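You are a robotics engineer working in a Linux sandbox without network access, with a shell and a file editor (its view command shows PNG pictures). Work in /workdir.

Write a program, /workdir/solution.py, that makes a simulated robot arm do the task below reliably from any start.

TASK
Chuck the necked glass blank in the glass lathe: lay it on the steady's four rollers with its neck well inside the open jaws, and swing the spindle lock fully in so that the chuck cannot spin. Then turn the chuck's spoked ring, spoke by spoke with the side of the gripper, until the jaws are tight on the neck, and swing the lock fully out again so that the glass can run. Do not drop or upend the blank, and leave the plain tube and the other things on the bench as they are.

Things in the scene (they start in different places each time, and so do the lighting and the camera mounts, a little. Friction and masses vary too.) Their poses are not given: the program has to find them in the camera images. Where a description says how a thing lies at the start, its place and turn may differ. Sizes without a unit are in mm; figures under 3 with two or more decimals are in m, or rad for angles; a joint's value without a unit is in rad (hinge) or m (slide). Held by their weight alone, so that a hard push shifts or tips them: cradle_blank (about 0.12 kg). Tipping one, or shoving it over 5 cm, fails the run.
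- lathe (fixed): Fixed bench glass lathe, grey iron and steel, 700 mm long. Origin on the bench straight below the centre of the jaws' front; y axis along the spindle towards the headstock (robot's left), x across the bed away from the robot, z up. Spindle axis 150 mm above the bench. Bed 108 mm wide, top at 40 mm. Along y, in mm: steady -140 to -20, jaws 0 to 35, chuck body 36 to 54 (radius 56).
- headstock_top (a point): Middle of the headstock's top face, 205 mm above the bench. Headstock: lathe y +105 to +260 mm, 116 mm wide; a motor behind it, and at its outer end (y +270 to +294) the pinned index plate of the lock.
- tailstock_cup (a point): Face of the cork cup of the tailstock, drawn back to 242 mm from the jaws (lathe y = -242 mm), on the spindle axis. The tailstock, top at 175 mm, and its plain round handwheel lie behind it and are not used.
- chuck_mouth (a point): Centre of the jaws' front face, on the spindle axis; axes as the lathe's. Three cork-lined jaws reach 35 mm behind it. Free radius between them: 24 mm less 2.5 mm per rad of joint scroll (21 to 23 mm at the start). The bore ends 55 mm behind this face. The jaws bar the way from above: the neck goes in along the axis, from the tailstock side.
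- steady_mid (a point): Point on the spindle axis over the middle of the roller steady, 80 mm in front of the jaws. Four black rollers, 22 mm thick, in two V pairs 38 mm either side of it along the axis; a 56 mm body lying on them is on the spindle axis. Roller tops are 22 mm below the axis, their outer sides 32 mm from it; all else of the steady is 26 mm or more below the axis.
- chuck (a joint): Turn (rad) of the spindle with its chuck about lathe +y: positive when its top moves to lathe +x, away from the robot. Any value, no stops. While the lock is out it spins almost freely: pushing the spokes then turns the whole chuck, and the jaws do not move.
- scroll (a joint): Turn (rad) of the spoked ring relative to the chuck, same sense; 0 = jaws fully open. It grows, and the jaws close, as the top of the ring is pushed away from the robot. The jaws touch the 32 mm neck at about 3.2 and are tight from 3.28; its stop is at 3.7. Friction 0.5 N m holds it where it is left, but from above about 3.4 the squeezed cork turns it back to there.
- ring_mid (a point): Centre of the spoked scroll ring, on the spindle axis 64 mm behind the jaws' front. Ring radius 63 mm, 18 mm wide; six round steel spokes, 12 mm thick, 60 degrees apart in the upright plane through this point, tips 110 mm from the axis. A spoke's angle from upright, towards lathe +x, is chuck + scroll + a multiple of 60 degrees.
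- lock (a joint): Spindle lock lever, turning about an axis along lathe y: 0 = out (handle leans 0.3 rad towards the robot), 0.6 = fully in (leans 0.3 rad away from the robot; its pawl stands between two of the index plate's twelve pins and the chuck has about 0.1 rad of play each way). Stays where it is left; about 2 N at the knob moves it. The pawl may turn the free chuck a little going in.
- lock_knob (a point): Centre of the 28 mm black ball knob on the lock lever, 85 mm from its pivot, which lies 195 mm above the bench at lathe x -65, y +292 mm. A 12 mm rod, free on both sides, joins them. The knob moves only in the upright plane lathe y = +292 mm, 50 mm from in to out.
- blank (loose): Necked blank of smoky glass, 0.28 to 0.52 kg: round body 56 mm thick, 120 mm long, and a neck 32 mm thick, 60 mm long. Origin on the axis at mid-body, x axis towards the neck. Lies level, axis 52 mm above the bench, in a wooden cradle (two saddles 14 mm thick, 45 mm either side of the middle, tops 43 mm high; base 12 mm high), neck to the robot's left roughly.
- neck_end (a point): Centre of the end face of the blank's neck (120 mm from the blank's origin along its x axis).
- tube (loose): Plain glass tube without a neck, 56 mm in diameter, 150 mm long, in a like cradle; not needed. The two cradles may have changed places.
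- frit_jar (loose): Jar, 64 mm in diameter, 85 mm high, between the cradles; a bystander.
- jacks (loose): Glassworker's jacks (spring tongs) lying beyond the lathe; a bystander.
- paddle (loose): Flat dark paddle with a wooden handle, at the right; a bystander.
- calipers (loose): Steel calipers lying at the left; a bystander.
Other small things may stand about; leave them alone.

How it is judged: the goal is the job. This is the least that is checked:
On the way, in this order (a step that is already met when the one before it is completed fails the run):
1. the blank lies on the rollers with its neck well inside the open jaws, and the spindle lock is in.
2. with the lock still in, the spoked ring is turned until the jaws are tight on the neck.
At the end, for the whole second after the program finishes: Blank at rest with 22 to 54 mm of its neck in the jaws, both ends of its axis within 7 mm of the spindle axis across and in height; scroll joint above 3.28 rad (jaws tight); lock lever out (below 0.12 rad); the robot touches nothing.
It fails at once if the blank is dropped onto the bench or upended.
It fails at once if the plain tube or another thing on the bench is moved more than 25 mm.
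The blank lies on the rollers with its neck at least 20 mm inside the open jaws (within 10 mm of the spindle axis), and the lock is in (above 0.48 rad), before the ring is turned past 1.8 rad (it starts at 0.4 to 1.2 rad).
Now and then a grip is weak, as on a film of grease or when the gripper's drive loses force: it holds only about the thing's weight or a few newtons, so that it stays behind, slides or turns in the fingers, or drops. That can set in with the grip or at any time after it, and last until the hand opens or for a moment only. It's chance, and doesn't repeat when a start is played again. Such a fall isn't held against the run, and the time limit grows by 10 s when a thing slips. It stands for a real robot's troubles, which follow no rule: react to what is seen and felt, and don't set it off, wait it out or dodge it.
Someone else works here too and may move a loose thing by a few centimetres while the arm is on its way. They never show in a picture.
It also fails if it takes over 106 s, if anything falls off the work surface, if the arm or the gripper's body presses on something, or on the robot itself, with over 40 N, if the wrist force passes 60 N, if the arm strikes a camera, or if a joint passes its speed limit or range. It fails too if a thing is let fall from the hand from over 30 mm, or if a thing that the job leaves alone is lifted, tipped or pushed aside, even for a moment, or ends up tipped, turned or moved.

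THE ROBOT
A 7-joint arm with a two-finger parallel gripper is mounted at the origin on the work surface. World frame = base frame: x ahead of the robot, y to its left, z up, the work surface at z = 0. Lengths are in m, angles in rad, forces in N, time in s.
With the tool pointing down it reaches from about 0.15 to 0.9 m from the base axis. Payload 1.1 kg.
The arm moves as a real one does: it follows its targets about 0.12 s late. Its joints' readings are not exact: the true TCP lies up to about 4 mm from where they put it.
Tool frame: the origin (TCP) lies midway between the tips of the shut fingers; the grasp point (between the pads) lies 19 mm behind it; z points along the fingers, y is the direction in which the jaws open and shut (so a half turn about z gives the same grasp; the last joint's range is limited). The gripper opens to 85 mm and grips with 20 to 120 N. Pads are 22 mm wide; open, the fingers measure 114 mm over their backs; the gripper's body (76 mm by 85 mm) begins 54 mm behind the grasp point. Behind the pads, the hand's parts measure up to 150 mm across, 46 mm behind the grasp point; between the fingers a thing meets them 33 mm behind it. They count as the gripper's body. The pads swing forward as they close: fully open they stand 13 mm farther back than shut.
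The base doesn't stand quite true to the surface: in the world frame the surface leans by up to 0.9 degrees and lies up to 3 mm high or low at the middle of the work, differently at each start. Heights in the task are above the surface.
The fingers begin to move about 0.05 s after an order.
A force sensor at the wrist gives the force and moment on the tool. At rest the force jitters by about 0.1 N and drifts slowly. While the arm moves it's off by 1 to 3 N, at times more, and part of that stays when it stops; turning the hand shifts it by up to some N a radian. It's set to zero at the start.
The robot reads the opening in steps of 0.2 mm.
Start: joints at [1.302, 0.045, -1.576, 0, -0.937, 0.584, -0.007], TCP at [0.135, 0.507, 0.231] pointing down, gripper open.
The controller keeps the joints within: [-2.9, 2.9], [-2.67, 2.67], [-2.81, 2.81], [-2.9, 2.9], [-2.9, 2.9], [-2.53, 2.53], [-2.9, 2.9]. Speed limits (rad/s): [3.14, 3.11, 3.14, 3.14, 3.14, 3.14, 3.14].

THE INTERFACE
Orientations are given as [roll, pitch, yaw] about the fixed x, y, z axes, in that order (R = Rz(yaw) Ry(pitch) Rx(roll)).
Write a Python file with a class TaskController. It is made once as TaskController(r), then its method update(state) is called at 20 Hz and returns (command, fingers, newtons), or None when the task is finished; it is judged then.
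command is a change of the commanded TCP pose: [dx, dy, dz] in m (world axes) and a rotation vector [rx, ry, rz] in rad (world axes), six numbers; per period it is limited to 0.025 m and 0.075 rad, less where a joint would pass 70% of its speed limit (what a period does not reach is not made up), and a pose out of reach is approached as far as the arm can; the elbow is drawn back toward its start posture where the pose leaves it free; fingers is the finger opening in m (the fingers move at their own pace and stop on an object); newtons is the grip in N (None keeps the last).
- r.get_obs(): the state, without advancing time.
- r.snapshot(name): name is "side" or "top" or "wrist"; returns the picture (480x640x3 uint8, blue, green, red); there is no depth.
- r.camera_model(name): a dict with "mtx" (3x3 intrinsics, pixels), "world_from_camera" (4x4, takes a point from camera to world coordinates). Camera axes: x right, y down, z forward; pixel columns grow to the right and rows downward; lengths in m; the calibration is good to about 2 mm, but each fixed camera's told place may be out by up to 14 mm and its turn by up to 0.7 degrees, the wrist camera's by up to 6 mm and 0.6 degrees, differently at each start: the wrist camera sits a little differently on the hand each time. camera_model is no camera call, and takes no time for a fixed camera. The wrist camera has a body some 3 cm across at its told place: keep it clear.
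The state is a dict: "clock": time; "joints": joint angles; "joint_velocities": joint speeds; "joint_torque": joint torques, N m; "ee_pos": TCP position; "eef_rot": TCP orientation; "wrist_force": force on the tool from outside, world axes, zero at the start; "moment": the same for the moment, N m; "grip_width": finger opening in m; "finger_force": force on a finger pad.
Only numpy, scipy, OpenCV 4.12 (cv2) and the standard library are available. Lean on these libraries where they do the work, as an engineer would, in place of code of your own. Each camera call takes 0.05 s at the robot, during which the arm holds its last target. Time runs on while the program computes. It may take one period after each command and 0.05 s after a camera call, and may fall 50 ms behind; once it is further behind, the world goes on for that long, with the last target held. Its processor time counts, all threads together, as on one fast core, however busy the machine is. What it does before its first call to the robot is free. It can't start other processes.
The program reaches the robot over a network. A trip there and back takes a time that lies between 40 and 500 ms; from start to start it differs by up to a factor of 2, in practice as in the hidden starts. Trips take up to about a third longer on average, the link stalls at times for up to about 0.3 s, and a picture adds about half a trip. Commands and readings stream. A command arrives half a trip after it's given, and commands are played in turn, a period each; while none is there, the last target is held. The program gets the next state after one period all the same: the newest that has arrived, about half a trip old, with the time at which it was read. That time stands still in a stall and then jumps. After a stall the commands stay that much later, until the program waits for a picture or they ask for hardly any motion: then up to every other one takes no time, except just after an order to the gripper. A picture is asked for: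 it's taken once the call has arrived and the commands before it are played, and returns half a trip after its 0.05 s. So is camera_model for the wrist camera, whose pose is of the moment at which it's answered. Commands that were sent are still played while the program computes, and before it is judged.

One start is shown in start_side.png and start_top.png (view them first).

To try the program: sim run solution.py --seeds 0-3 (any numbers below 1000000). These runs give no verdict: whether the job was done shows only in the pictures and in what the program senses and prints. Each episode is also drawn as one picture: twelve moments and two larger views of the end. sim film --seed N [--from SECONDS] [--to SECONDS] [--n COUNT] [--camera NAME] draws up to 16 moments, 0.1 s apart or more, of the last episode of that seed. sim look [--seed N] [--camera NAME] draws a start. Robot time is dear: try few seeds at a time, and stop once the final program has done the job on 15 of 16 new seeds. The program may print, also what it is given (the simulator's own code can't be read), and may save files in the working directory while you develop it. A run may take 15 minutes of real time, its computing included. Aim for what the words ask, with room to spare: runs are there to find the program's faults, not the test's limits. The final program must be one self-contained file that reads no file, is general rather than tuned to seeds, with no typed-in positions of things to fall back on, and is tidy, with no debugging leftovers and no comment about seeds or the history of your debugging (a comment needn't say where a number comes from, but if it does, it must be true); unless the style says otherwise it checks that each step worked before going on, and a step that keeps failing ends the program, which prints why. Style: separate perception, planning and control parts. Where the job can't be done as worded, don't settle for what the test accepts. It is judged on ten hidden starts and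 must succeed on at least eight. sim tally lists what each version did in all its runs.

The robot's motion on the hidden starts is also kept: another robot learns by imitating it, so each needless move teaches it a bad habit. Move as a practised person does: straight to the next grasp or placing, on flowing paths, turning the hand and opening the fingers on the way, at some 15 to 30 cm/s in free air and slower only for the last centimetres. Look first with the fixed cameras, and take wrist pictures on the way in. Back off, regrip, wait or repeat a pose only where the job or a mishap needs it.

View /workdir/start_side.png

View /workdir/start_top.png

```bash
cd /workdir; ls -la; sim --help; sim run --help; sim look --help; sim film --help; nproc; python3 -V; python3 -c "import numpy, scipy, cv2; print(numpy.__version__, scipy.__version__, cv2.__version__)"; pip list 2>/dev/null
```

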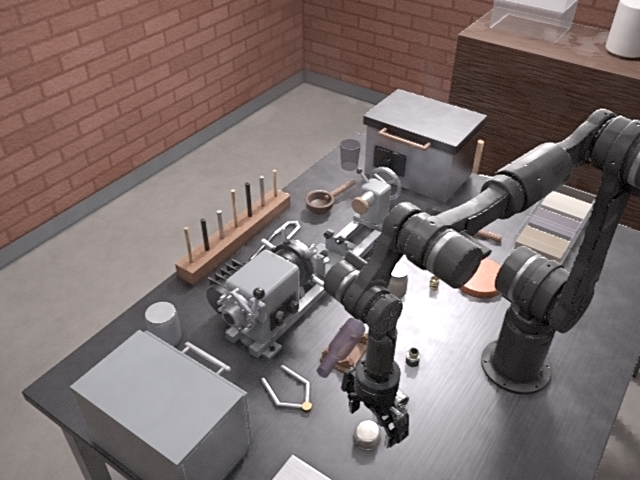

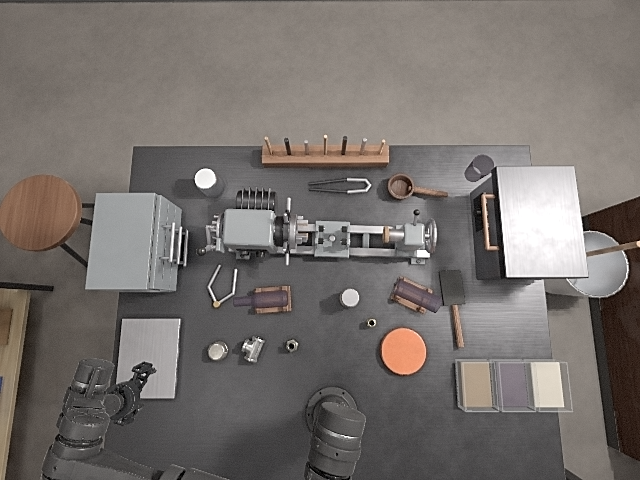

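```text
total 884
drwxr-xr-x  3 agent agent   4096 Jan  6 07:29 .
drwxr-xr-x 23 root  root    4096 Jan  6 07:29 ..
drwxr-xr-x  2 agent agent   4096 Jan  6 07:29 pics
-rw-r--r--  1 agent agent 455093 Jan  1  1970 start_side.png
-rw-r--r--  1 agent agent 431310 Jan  1  1970 start_top.png
usage: sim [-h] {run,look,film,tally} ...

positional arguments:
  {run,look,film,tally}

options:
  -h, --help            show this help message and exit
usage: sim run [-h] [--seeds SEEDS] [--film] program

positional arguments:
  program

options:
  -h, --help     show this help message and exit
  --seeds SEEDS
  --film
usage: sim look [-h] [--seed SEED] [--camera CAMERA]

options:
  -h, --help       show this help message and exit
  --seed SEED
  --camera CAMERA
usage: sim film [-h] [--seed SEED] [--from START] [--to STOP] [--n N]
                [--camera CAMERA]

options:
  -h, --help       show this help message and exit
  --seed SEED
  --from START
  --to STOP
  --n N
  --camera CAMERA
4
Python 3.13.15
2.3.5 1.16.1 4.12.0
```

```bash
cd /workdir; mkdir -p data; cat > grab.py <<'E'
import numpy as np, cv2, pickle, time, os
class TaskController:
    def __init__(s, r):
        s.r=r; d={}
        d['obs']=r.get_obs()
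        for n in ('top','side','wrist'):
            d[n]=r.snapshot(n); d[n+'_m']=r.camera_model(n); print(n,r.get_obs()['clock'],d[n+'_m'])
        print(d['obs'])
        pickle.dump(d,open('data/g_%d.pkl'%(time.time()*1000),'wb'))
    def update(s,st): return None
E
sim run grab.py --seeds 0-1; ls data pics; sim look --seed 2 --camera top
```

```text
seed 0: ran (2.16 s)
  peaks (forces smoothed over 0.04 s; joint_speed as a share of its limit): {'wrist_N': 0.05, 'joint_speed': 0.0}
  printed:
    top 0.1917 {'mtx': array([[366.44767263,   0.        , 320.56962433],
           [  0.        , 366.44767263, 240.67976889],
           [  0.        ,   0.        ,   1.        ]]), 'world_from_camera': array([[ 0.0052143 , -0.98453133,  0.17513104,  0.34188928],
           [-0.99995183, -0.00367723,  0.00910008, -0.00283528],
           [-0.00831532, -0.17517005, -0.98450308,  1.31685022],
           [ 0.        ,  0.        ,  0.        ,  1.        ]])}
    side 0.425 {'mtx': array([[612.78544077,   0.        , 325.94208414],
           [  0.        , 612.78544077, 235.44918465],
           [  0.        ,   0.        ,   1.        ]]), 'world_from_camera': array([[-0.84091023, -0.35490831,  0.4085463 , -0.13318739],
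           [-0.54114778,  0.55897149, -0.62825946,  1.04458372],
           [-0.00539123, -0.74939373, -0.66210269,  1.24963449],
           [ 0.        ,  0.        ,  0.        ,  1.        ]])}
    wrist 0.7833 {'mtx': array([[465.30527684,   0.        , 322.47337866],
           [  0.        , 465.30527684, 238.50643609],
           [  0.        ,   0.        ,   1.        ]]), 'world_from_camera': array([[ 9.65918413e-01, -2.46244246e-01, -7.97834032e-02,
             1.76329706e-01],
           [-2.58846701e-01, -9.18977939e-01, -2.97452405e-01,
             5.78965775e-01],
           [-7.32442282e-05,  3.07966426e-01, -9.51397223e-01,
             3.73475485e-01],
           [ 0.00000000e+00,  0.00000000e+00,  0.00000000e+00,
             1.00000000e+00]])}
    {'clock': 0.0, 'joints': array([ 1.30249192e+00,  4.52020951e-02, -1.57650269e+00,  8.14255643e-05,
           -9.36931424e-01,  5.84374234e-01, -7.48280902e-03]), 'joint_velocities': array([-0.00058767, -0.00036843, -0.00025034, -0.00015749, -0.00046131,
            0.00058371,  0.00045038]), 'joint_torque': array([-4.42357558e-02, -2.31025727e+01,  2.68163061e+01, -7.00559463e-01,
            1.51190949e+00,  1.33855719e-02,  3.71209175e-03]), 'ee_pos': array([0.13525076, 0.50685333, 0.23060287]), 'eef_rot': array([-3.14150073e+00,  1.41713894e-03,  1.30997071e+00]), 'wrist_force': array([0., 0., 0.]), 'moment': array([-0.00288942, -0.00186898, -0.00434614]), 'finger_force': 0.0, 'grip_width': 0.08541}
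seed 1: ran (1.98 s)
  peaks (forces smoothed over 0.04 s; joint_speed as a share of its limit): {'wrist_N': 0.08, 'joint_speed': 0.0}
  printed:
    top 0.1417 {'mtx': array([[366.44767263,   0.        , 320.56962433],
           [  0.        , 366.44767263, 240.67976889],
           [  0.        ,   0.        ,   1.        ]]), 'world_from_camera': array([[ 0.01472616, -0.98545876,  0.16927544,  0.34704007],
           [-0.99964292, -0.01828516, -0.01948526,  0.03291458],
           [ 0.02229715, -0.16892805, -0.98537615,  1.29213184],
           [ 0.        ,  0.        ,  0.        ,  1.        ]])}
    side 0.3333 {'mtx': array([[612.78544077,   0.        , 325.94208414],
           [  0.        , 612.78544077, 235.44918465],
           [  0.        ,   0.        ,   1.        ]]), 'world_from_camera': array([[-0.85187774, -0.35209217,  0.38773112, -0.10142846],
           [-0.52359236,  0.55490662, -0.64647481,  1.05260006],
           [ 0.01246415, -0.75373056, -0.65706537,  1.24202026],
           [ 0.        ,  0.        ,  0.        ,  1.        ]])}
    wrist 0.6417 {'mtx': array([[465.30527684,   0.        , 322.47337866],
           [  0.        , 465.30527684, 238.50643609],
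           [  0.        ,   0.        ,   1.        ]]), 'world_from_camera': array([[ 9.65919836e-01, -2.46237940e-01, -7.97856291e-02,
             1.76324316e-01],
           [-2.58841387e-01, -9.18980025e-01, -2.97450584e-01,
             5.78963991e-01],
           [-7.77803807e-05,  3.07965243e-01, -9.51397605e-01,
             3.73475263e-01],
           [ 0.00000000e+00,  0.00000000e+00,  0.00000000e+00,
             1.00000000e+00]])}
    {'clock': 0.0, 'joints': array([ 1.30250902e+00,  4.52025023e-02, -1.57651822e+00,  7.49842432e-05,
           -9.36932548e-01,  5.84407324e-01, -7.50462134e-03]), 'joint_velocities': array([-6.25505426e-04,  9.18199114e-06,  1.05881022e-03,  1.04578565e-04,
            6.15598052e-04,  1.59051006e-03,  7.62299889e-05]), 'joint_torque': array([-2.91611257e-01, -2.92326519e+01,  2.68776354e+01, -7.36226685e-01,
            1.56841235e+00, -9.16608438e-03,  3.63658469e-03]), 'ee_pos': array([0.13524002, 0.50683808, 0.23059477]), 'eef_rot': array([-3.14150675e+00,  1.46734083e-03,  1.31000994e+00]), 'wrist_force': array([0., 0., 0.]), 'moment': array([ 0.00428882, -0.00981261,  0.00290316]), 'finger_force': 0.0, 'grip_width': 0.08541}
2 run
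data:
g_1799220707880.pkl
g_1799220707967.pkl

pics:
picture: /workdir/pics/look_1.png
```

```bash
cd /workdir; cat > v.py <<'E'
import pickle,glob,cv2,numpy as np
fs=sorted(glob.glob('data/g_*'))
rows=[]
for f in fs:
    d=pickle.load(open(f,'rb'))
    print(d['top_m']['world_from_camera'][:3,3])
    rows.append(cv2.resize(d['top'][150:350,170:490],None,fx=4,fy=4,interpolation=cv2.INTER_CUBIC))
cv2.imwrite('a.png',np.vstack(rows))
rows=[]
for f in fs:
    d=pickle.load(open(f,'rb'))
    rows.append(np.hstack([cv2.resize(d['side'][150:400,170:450],None,fx=3,fy=3,interpolation=cv2.INTER_CUBIC),cv2.resize(d['wrist'],(1000,750))]))
cv2.imwrite('b.png',np.vstack(rows))
E
python3 v.py; python3 -c "
import cv2;print(cv2.imread('pics/look_1.png').shape)"
```

View /workdir/a.png

View /workdir/b.png

View /workdir/pics/look_1.png

```text
[0.34704007 0.03291458 1.29213184]
[ 0.34188928 -0.00283528  1.31685022]
(480, 640, 3)
```

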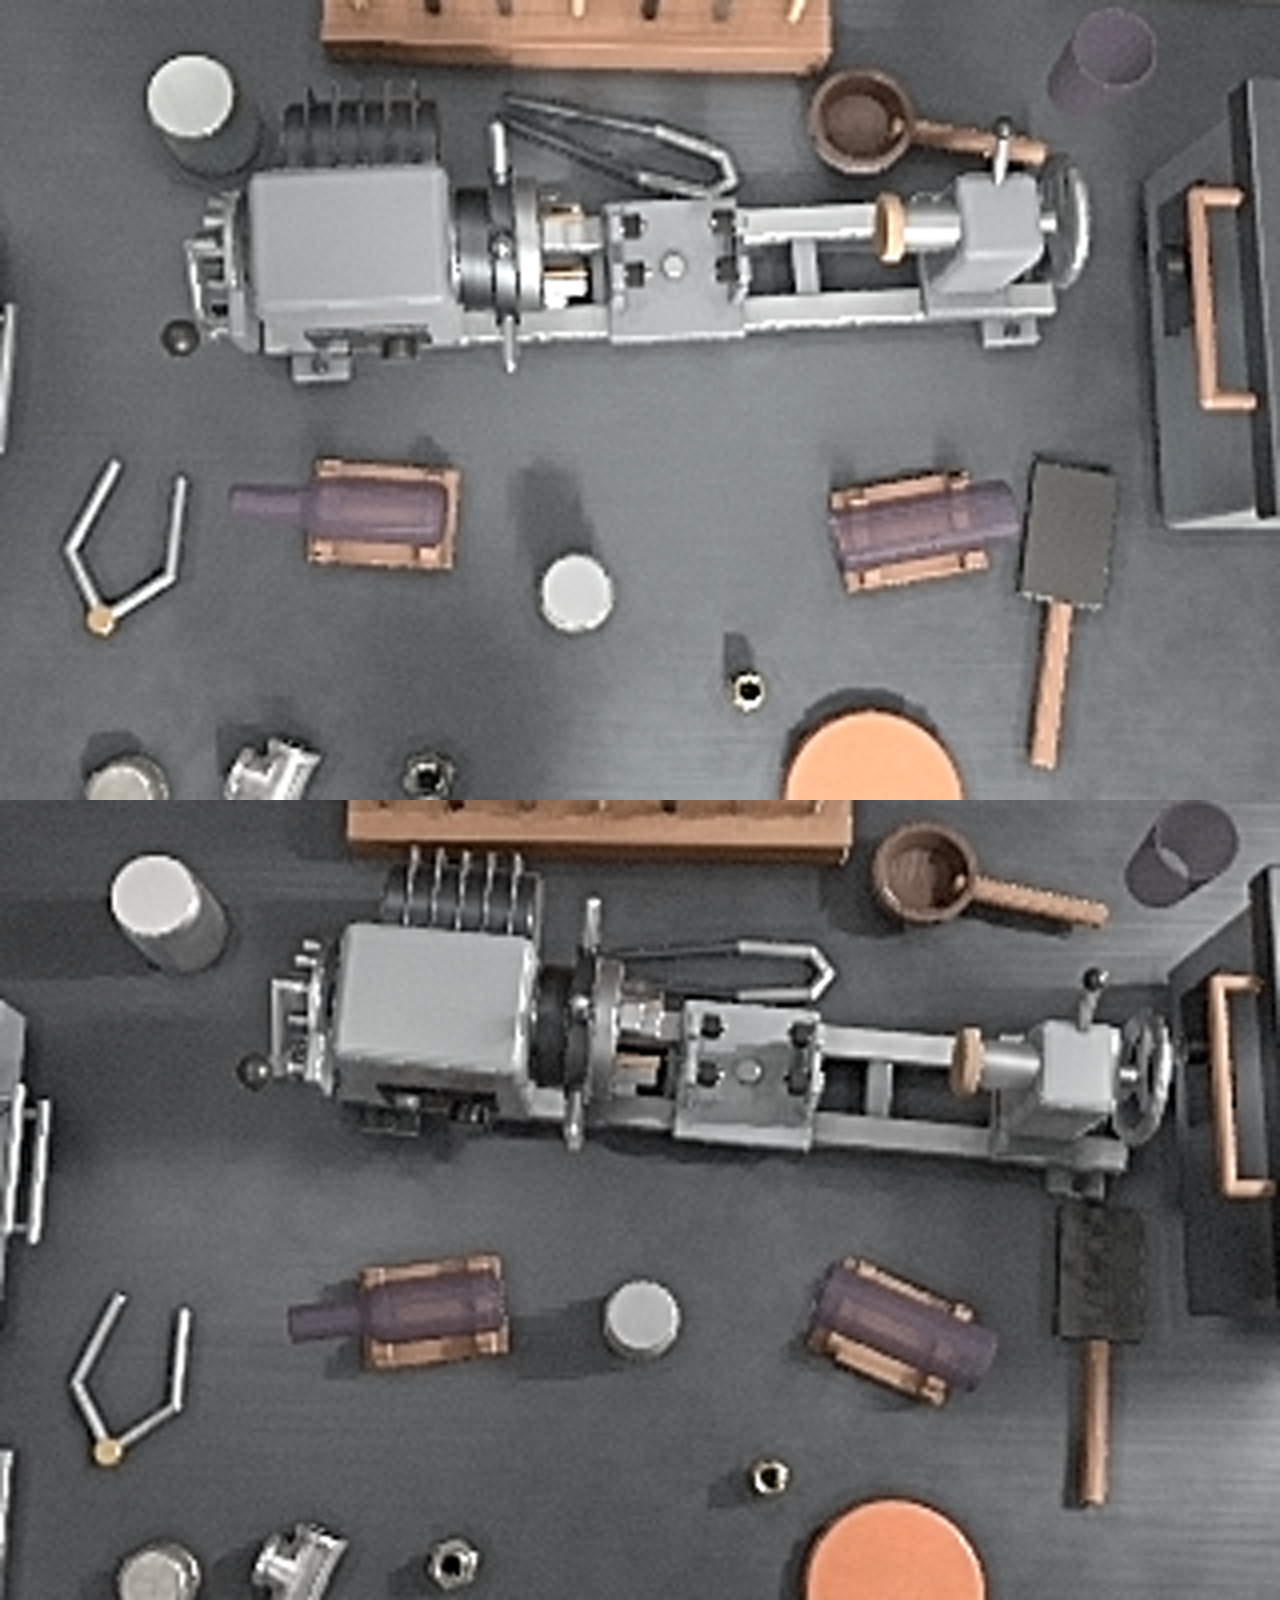

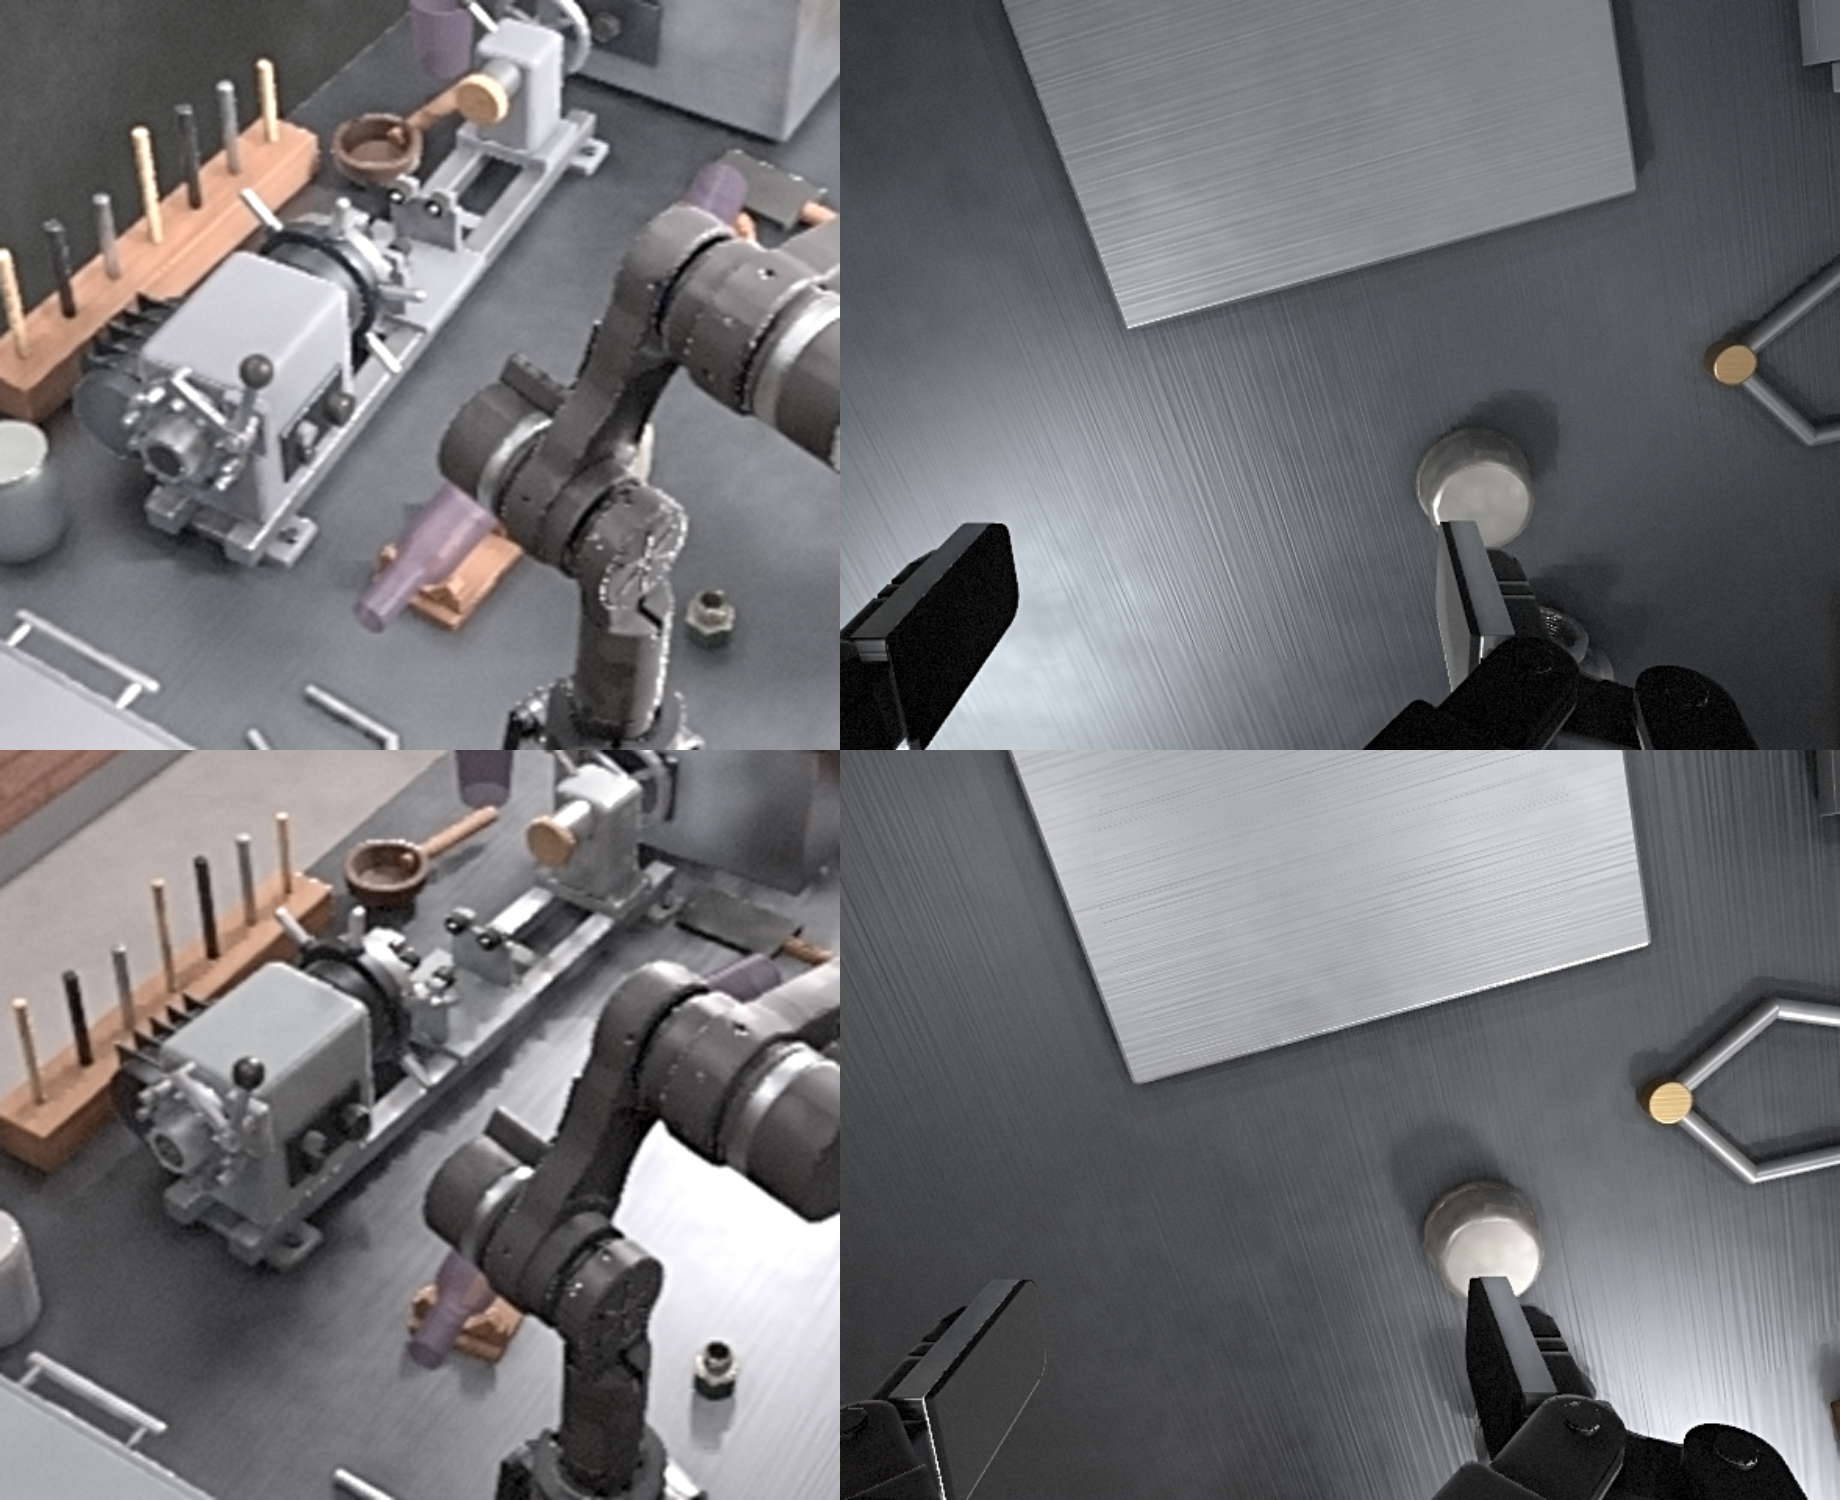

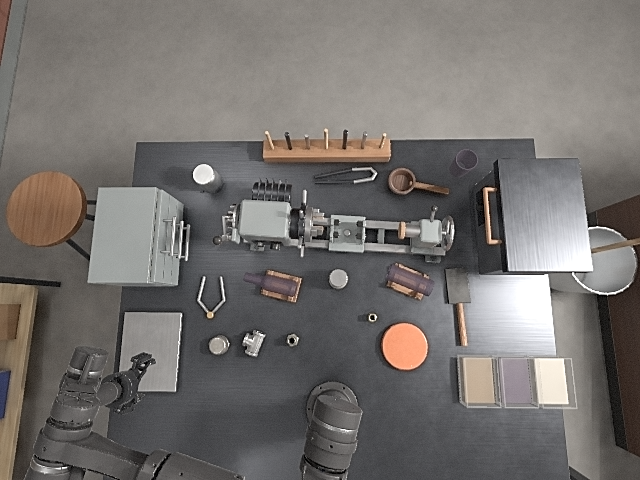

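```bash
cd /workdir; for s in 3 4 5 6 7 8 9 10 11 12 13 14; do p=$(sim look --seed $s --camera top | awk '{print $2}'); cp $p data/look_top_$s.png; done; python3 -c "
import cv2,numpy as np
im=[cv2.resize(cv2.imread(f'data/look_top_{s}.png')[140:380,160:500],None,fx=1.8,fy=1.8,interpolation=cv2.INTER_CUBIC) for s in range(3,15)]
cv2.imwrite('a.png',np.vstack([np.hstack(im[i:i+3]) for i in range(0,12,3)]))"
```

View /workdir/a.png

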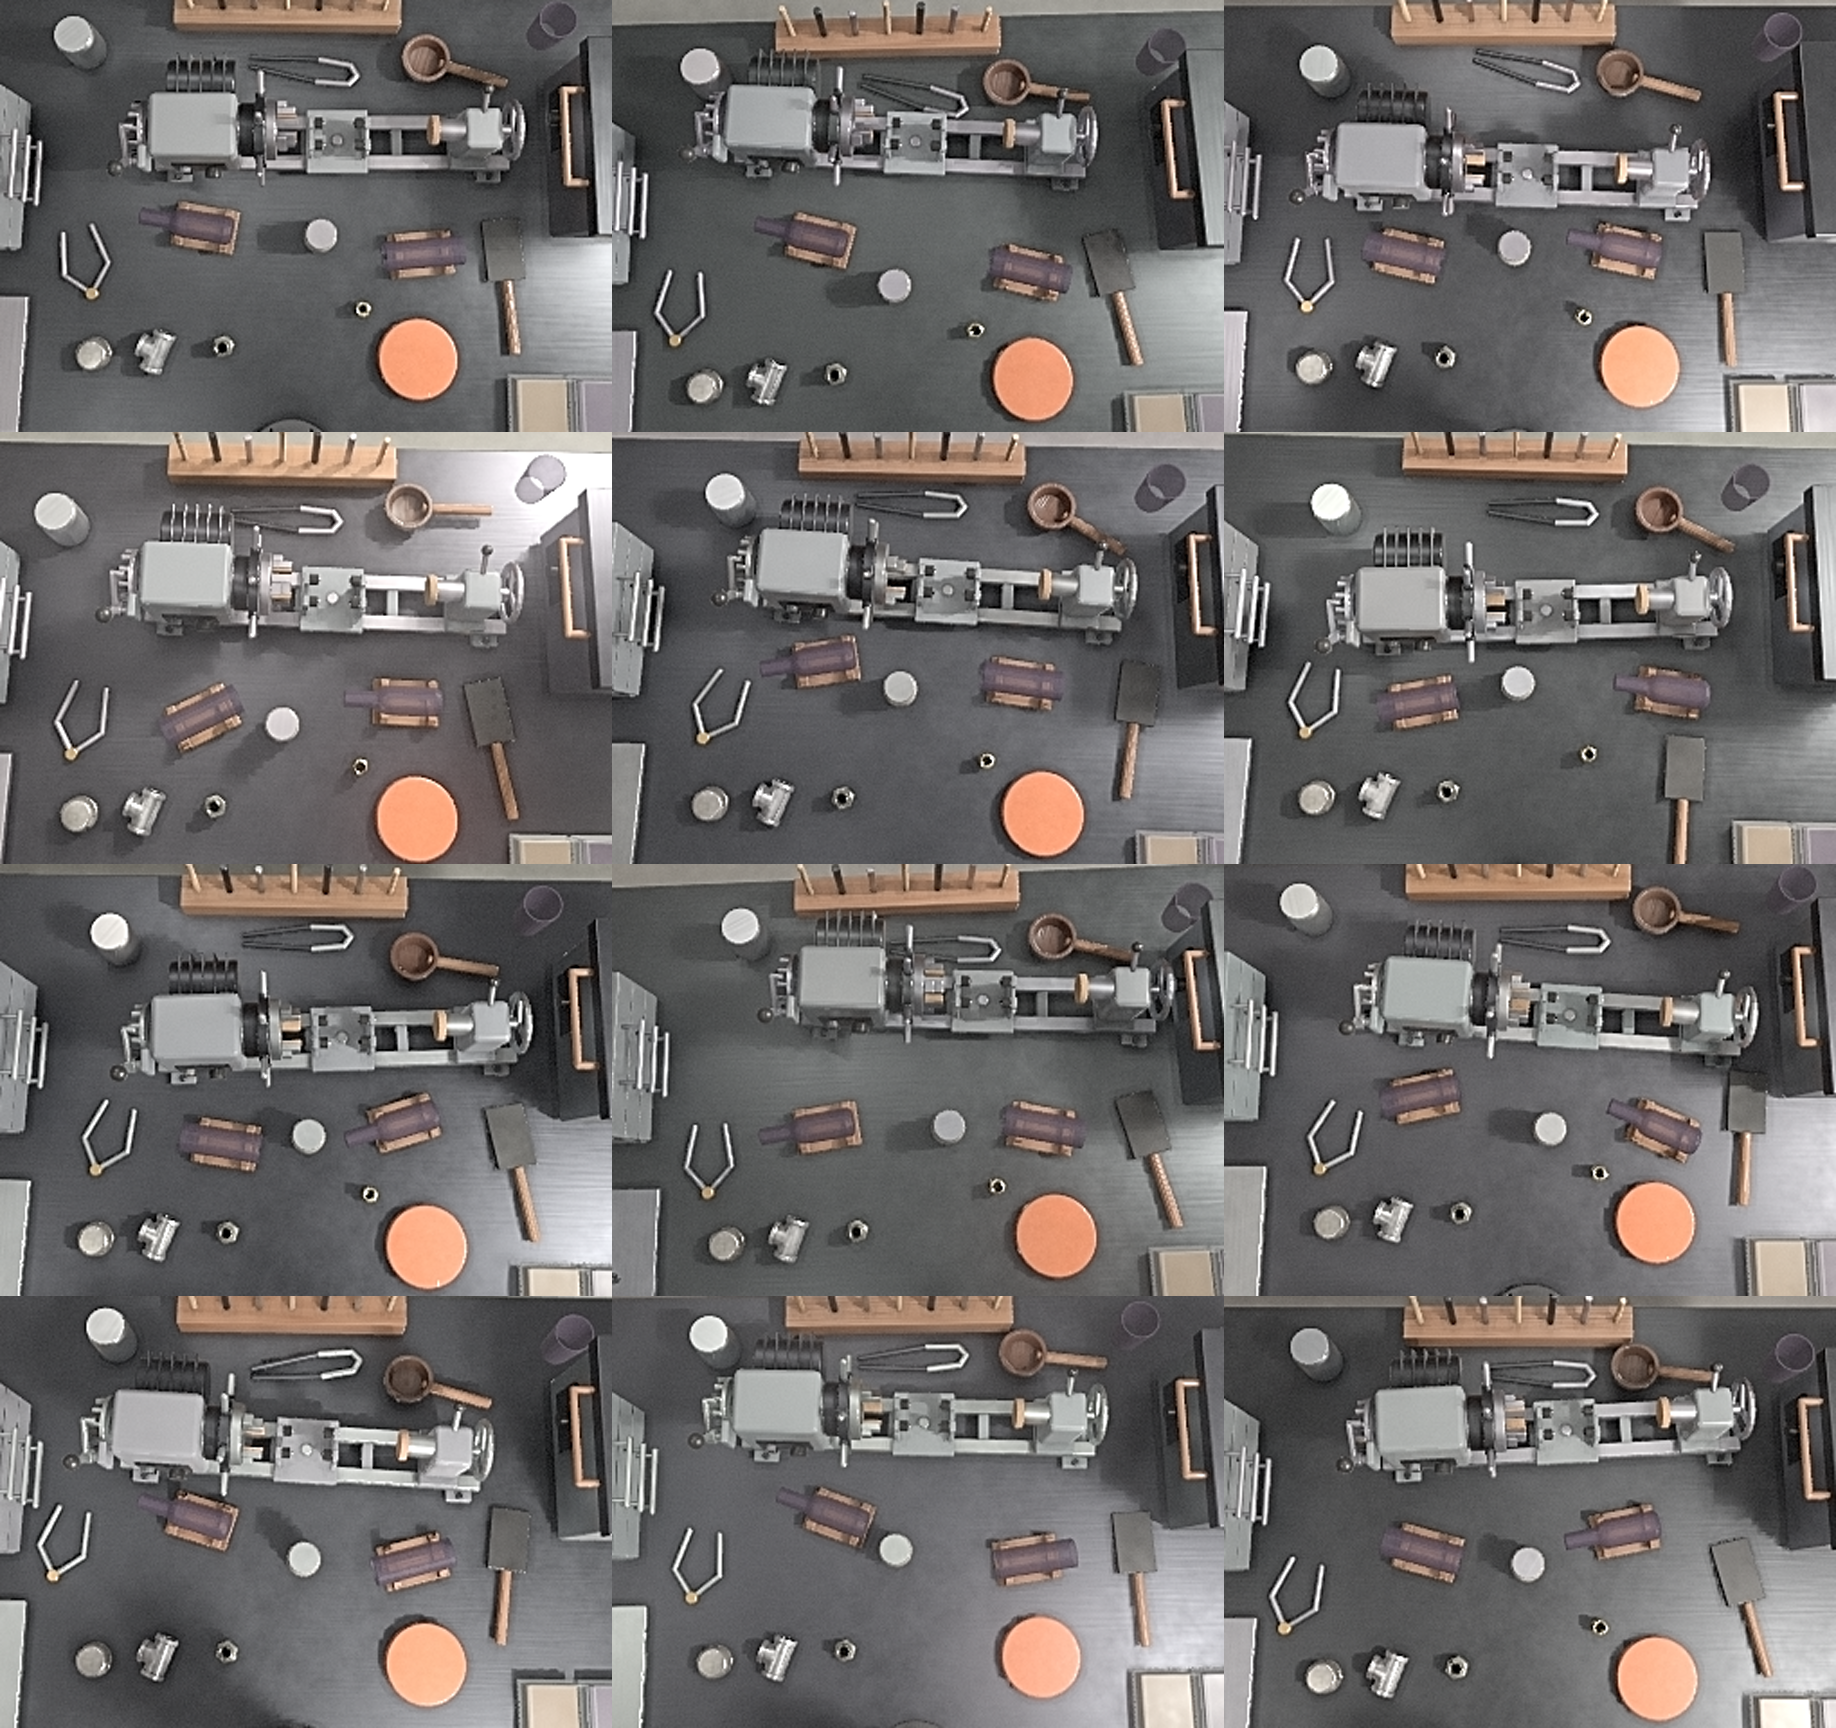

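```bash
cd /workdir; cat > base.py <<'E'
import numpy as np, cv2
from scipy.spatial.transform import Rotation as Rot
from scipy.optimize import minimize
def project(m,P):
    T=m['world_from_camera']; c=(P-T[:3,3])@T[:3,:3]; K=m['mtx']
    return c[...,:2]/c[...,2:]*K[0,0]+K[:2,2]
def back(m,uv,z):
    T=m['world_from_camera'];K=m['mtx']
    d=T[:3,:3]@np.append((np.array(uv)-K[:2,2])/K[0,0],1)
    return T[:3,3]+d*(z-T[2,3])/d[2]
def sample(img,uv):
    uv=uv.astype(np.float32); sh=uv.shape[:-1]; uv=uv.reshape(-1,sh[-1],2)
    return cv2.remap(img,uv,None,cv2.INTER_LINEAR,borderMode=cv2.BORDER_REPLICATE).reshape(sh)
def grid(xs,ys,z,v): return [(x,y,z,v) for x in xs for y in ys]
PAT=np.array(grid((-45,0,45),(118,180,248),205,1)+grid((-42,42),(-160,-190,-220),40,1)+grid((0,),(-160,-220),30,-1)
 +grid((-75,),(-280,-220,-160,-100,-40,20),0,-1)+grid((95,),(-280,-220,),0,-1)+grid((-21,21),(-42,-118),125,-1)*2+grid((-35,0,35),(-80,),55,1)+grid((-15,15),(92,),190,-1)+grid((75,),(130,180,230),150,-1)+grid((0,),(-300,),175,1),float)
def lathe_pts(q,P):
    q=np.atleast_2d(q); c,s=np.cos(q[:,2:3]),np.sin(q[:,2:3])
    return np.stack([q[:,0:1]+c*P[:,0]-s*P[:,1],q[:,1:2]+s*P[:,0]+c*P[:,1],np.broadcast_to(P[:,2],(len(q),len(P)))],-1)
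def find_lathe(img,m):
    g=cv2.cvtColor(img,cv2.COLOR_BGR2GRAY).astype(np.float32)
    w=PAT[:,3]-PAT[:,3].mean(); w/=np.linalg.norm(w)
    def sc(q,im):
        v=sample(im,project(m,lathe_pts(q,PAT[:,:3]/1e3))); v=v-v.mean(1,keepdims=True)
        return v@w/(np.linalg.norm(v,axis=1)+30)
    Q=np.stack(np.meshgrid(np.arange(.35,.8,.01),np.arange(-.2,.25,.01),np.arange(-.3,.31,.04)),-1).reshape(-1,3)[:32000]
    s=sc(Q,cv2.GaussianBlur(g,(0,0),2)); q=Q[s.argmax()]
    g1=cv2.GaussianBlur(g,(0,0),1.)
    r=minimize(lambda q:-sc(q,g1)[0],q,method='Nelder-Mead',options=dict(initial_simplex=q+np.vstack([np.zeros(3),np.diag([.005,.005,.02])]),xatol=3e-4,fatol=1e-3))
    return r.x,-r.fun
def glass(img):
    f=img.astype(np.float32);b,g,r=f[...,0],f[...,1],f[...,2]
    return (0.58*(r-g)+(b-g))/(g+20)
E
cat > t1.py <<'E'
from base import *
import pickle,glob
rows=[]
for f in sorted(glob.glob('data/g_*')):
    d=pickle.load(open(f,'rb')); m=d['top_m']
    q,s=find_lathe(d['top'],m);print(q,s)
    im=cv2.resize(d['top'],None,fx=4,fy=4,interpolation=cv2.INTER_CUBIC)
    for p,v in zip(project(m,lathe_pts(q,PAT[:,:3]/1e3))[0],PAT[:,3]): cv2.circle(im,tuple(((p+.5)*4).astype(int)),3,(0,0,255) if v>0 else (0,255,0),-1)
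    gl=cv2.resize(np.clip(128+glass(d['top'])*300,0,255).astype(np.uint8),None,fx=4,fy=4)
    rows.append(np.hstack([im[600:1400,680:1960],cv2.cvtColor(gl,8)[600:1400,680:1960]]))
cv2.imwrite('a.png',cv2.resize(np.vstack(rows),None,fx=.7,fy=.7))
for s in range(3,15): print(find_lathe(cv2.imread(f'data/look_top_{s}.png'),m))
E
python3 t1.py
```

View /workdir/a.png

```text
[0.64478668 0.02373978 0.08878021] 0.8342537884950032
[ 0.65868179 -0.03877503 -0.10179486] 0.878849796509144
(array([ 0.64476546, -0.0042051 , -0.00652218]), np.float64(0.858106761707768))
(array([ 0.64934281,  0.0589936 , -0.04480406]), np.float64(0.8576044198736135))
(array([ 0.58345928,  0.0585889 , -0.00404603]), np.float64(0.8904888197586277))
(array([ 0.60336242,  0.00426915, -0.0551917 ]), np.float64(0.8650590200840388))
(array([ 0.62129683, -0.0007087 , -0.07397127]), np.float64(0.8803832552161518))
(array([0.57112481, 0.02221915, 0.0205233 ]), np.float64(0.8690254555913239))
(array([ 0.5804103 , -0.01049737,  0.0377207 ]), np.float64(0.8838896637985902))
(array([ 0.66210265, -0.06856215, -0.02106017]), np.float64(0.8597114065136586))
(array([ 0.62790126, -0.02172697, -0.08012277]), np.float64(0.8482792513482326))
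(array([ 0.62539813,  0.05900593, -0.06159602]), np.float64(0.8953427175319363))
(array([ 0.67349149,  0.04349889, -0.03526195]), np.float64(0.8851596143562038))
(array([ 0.65761643, -0.013579  ,  0.05963705]), np.float64(0.8851051109937117))
```

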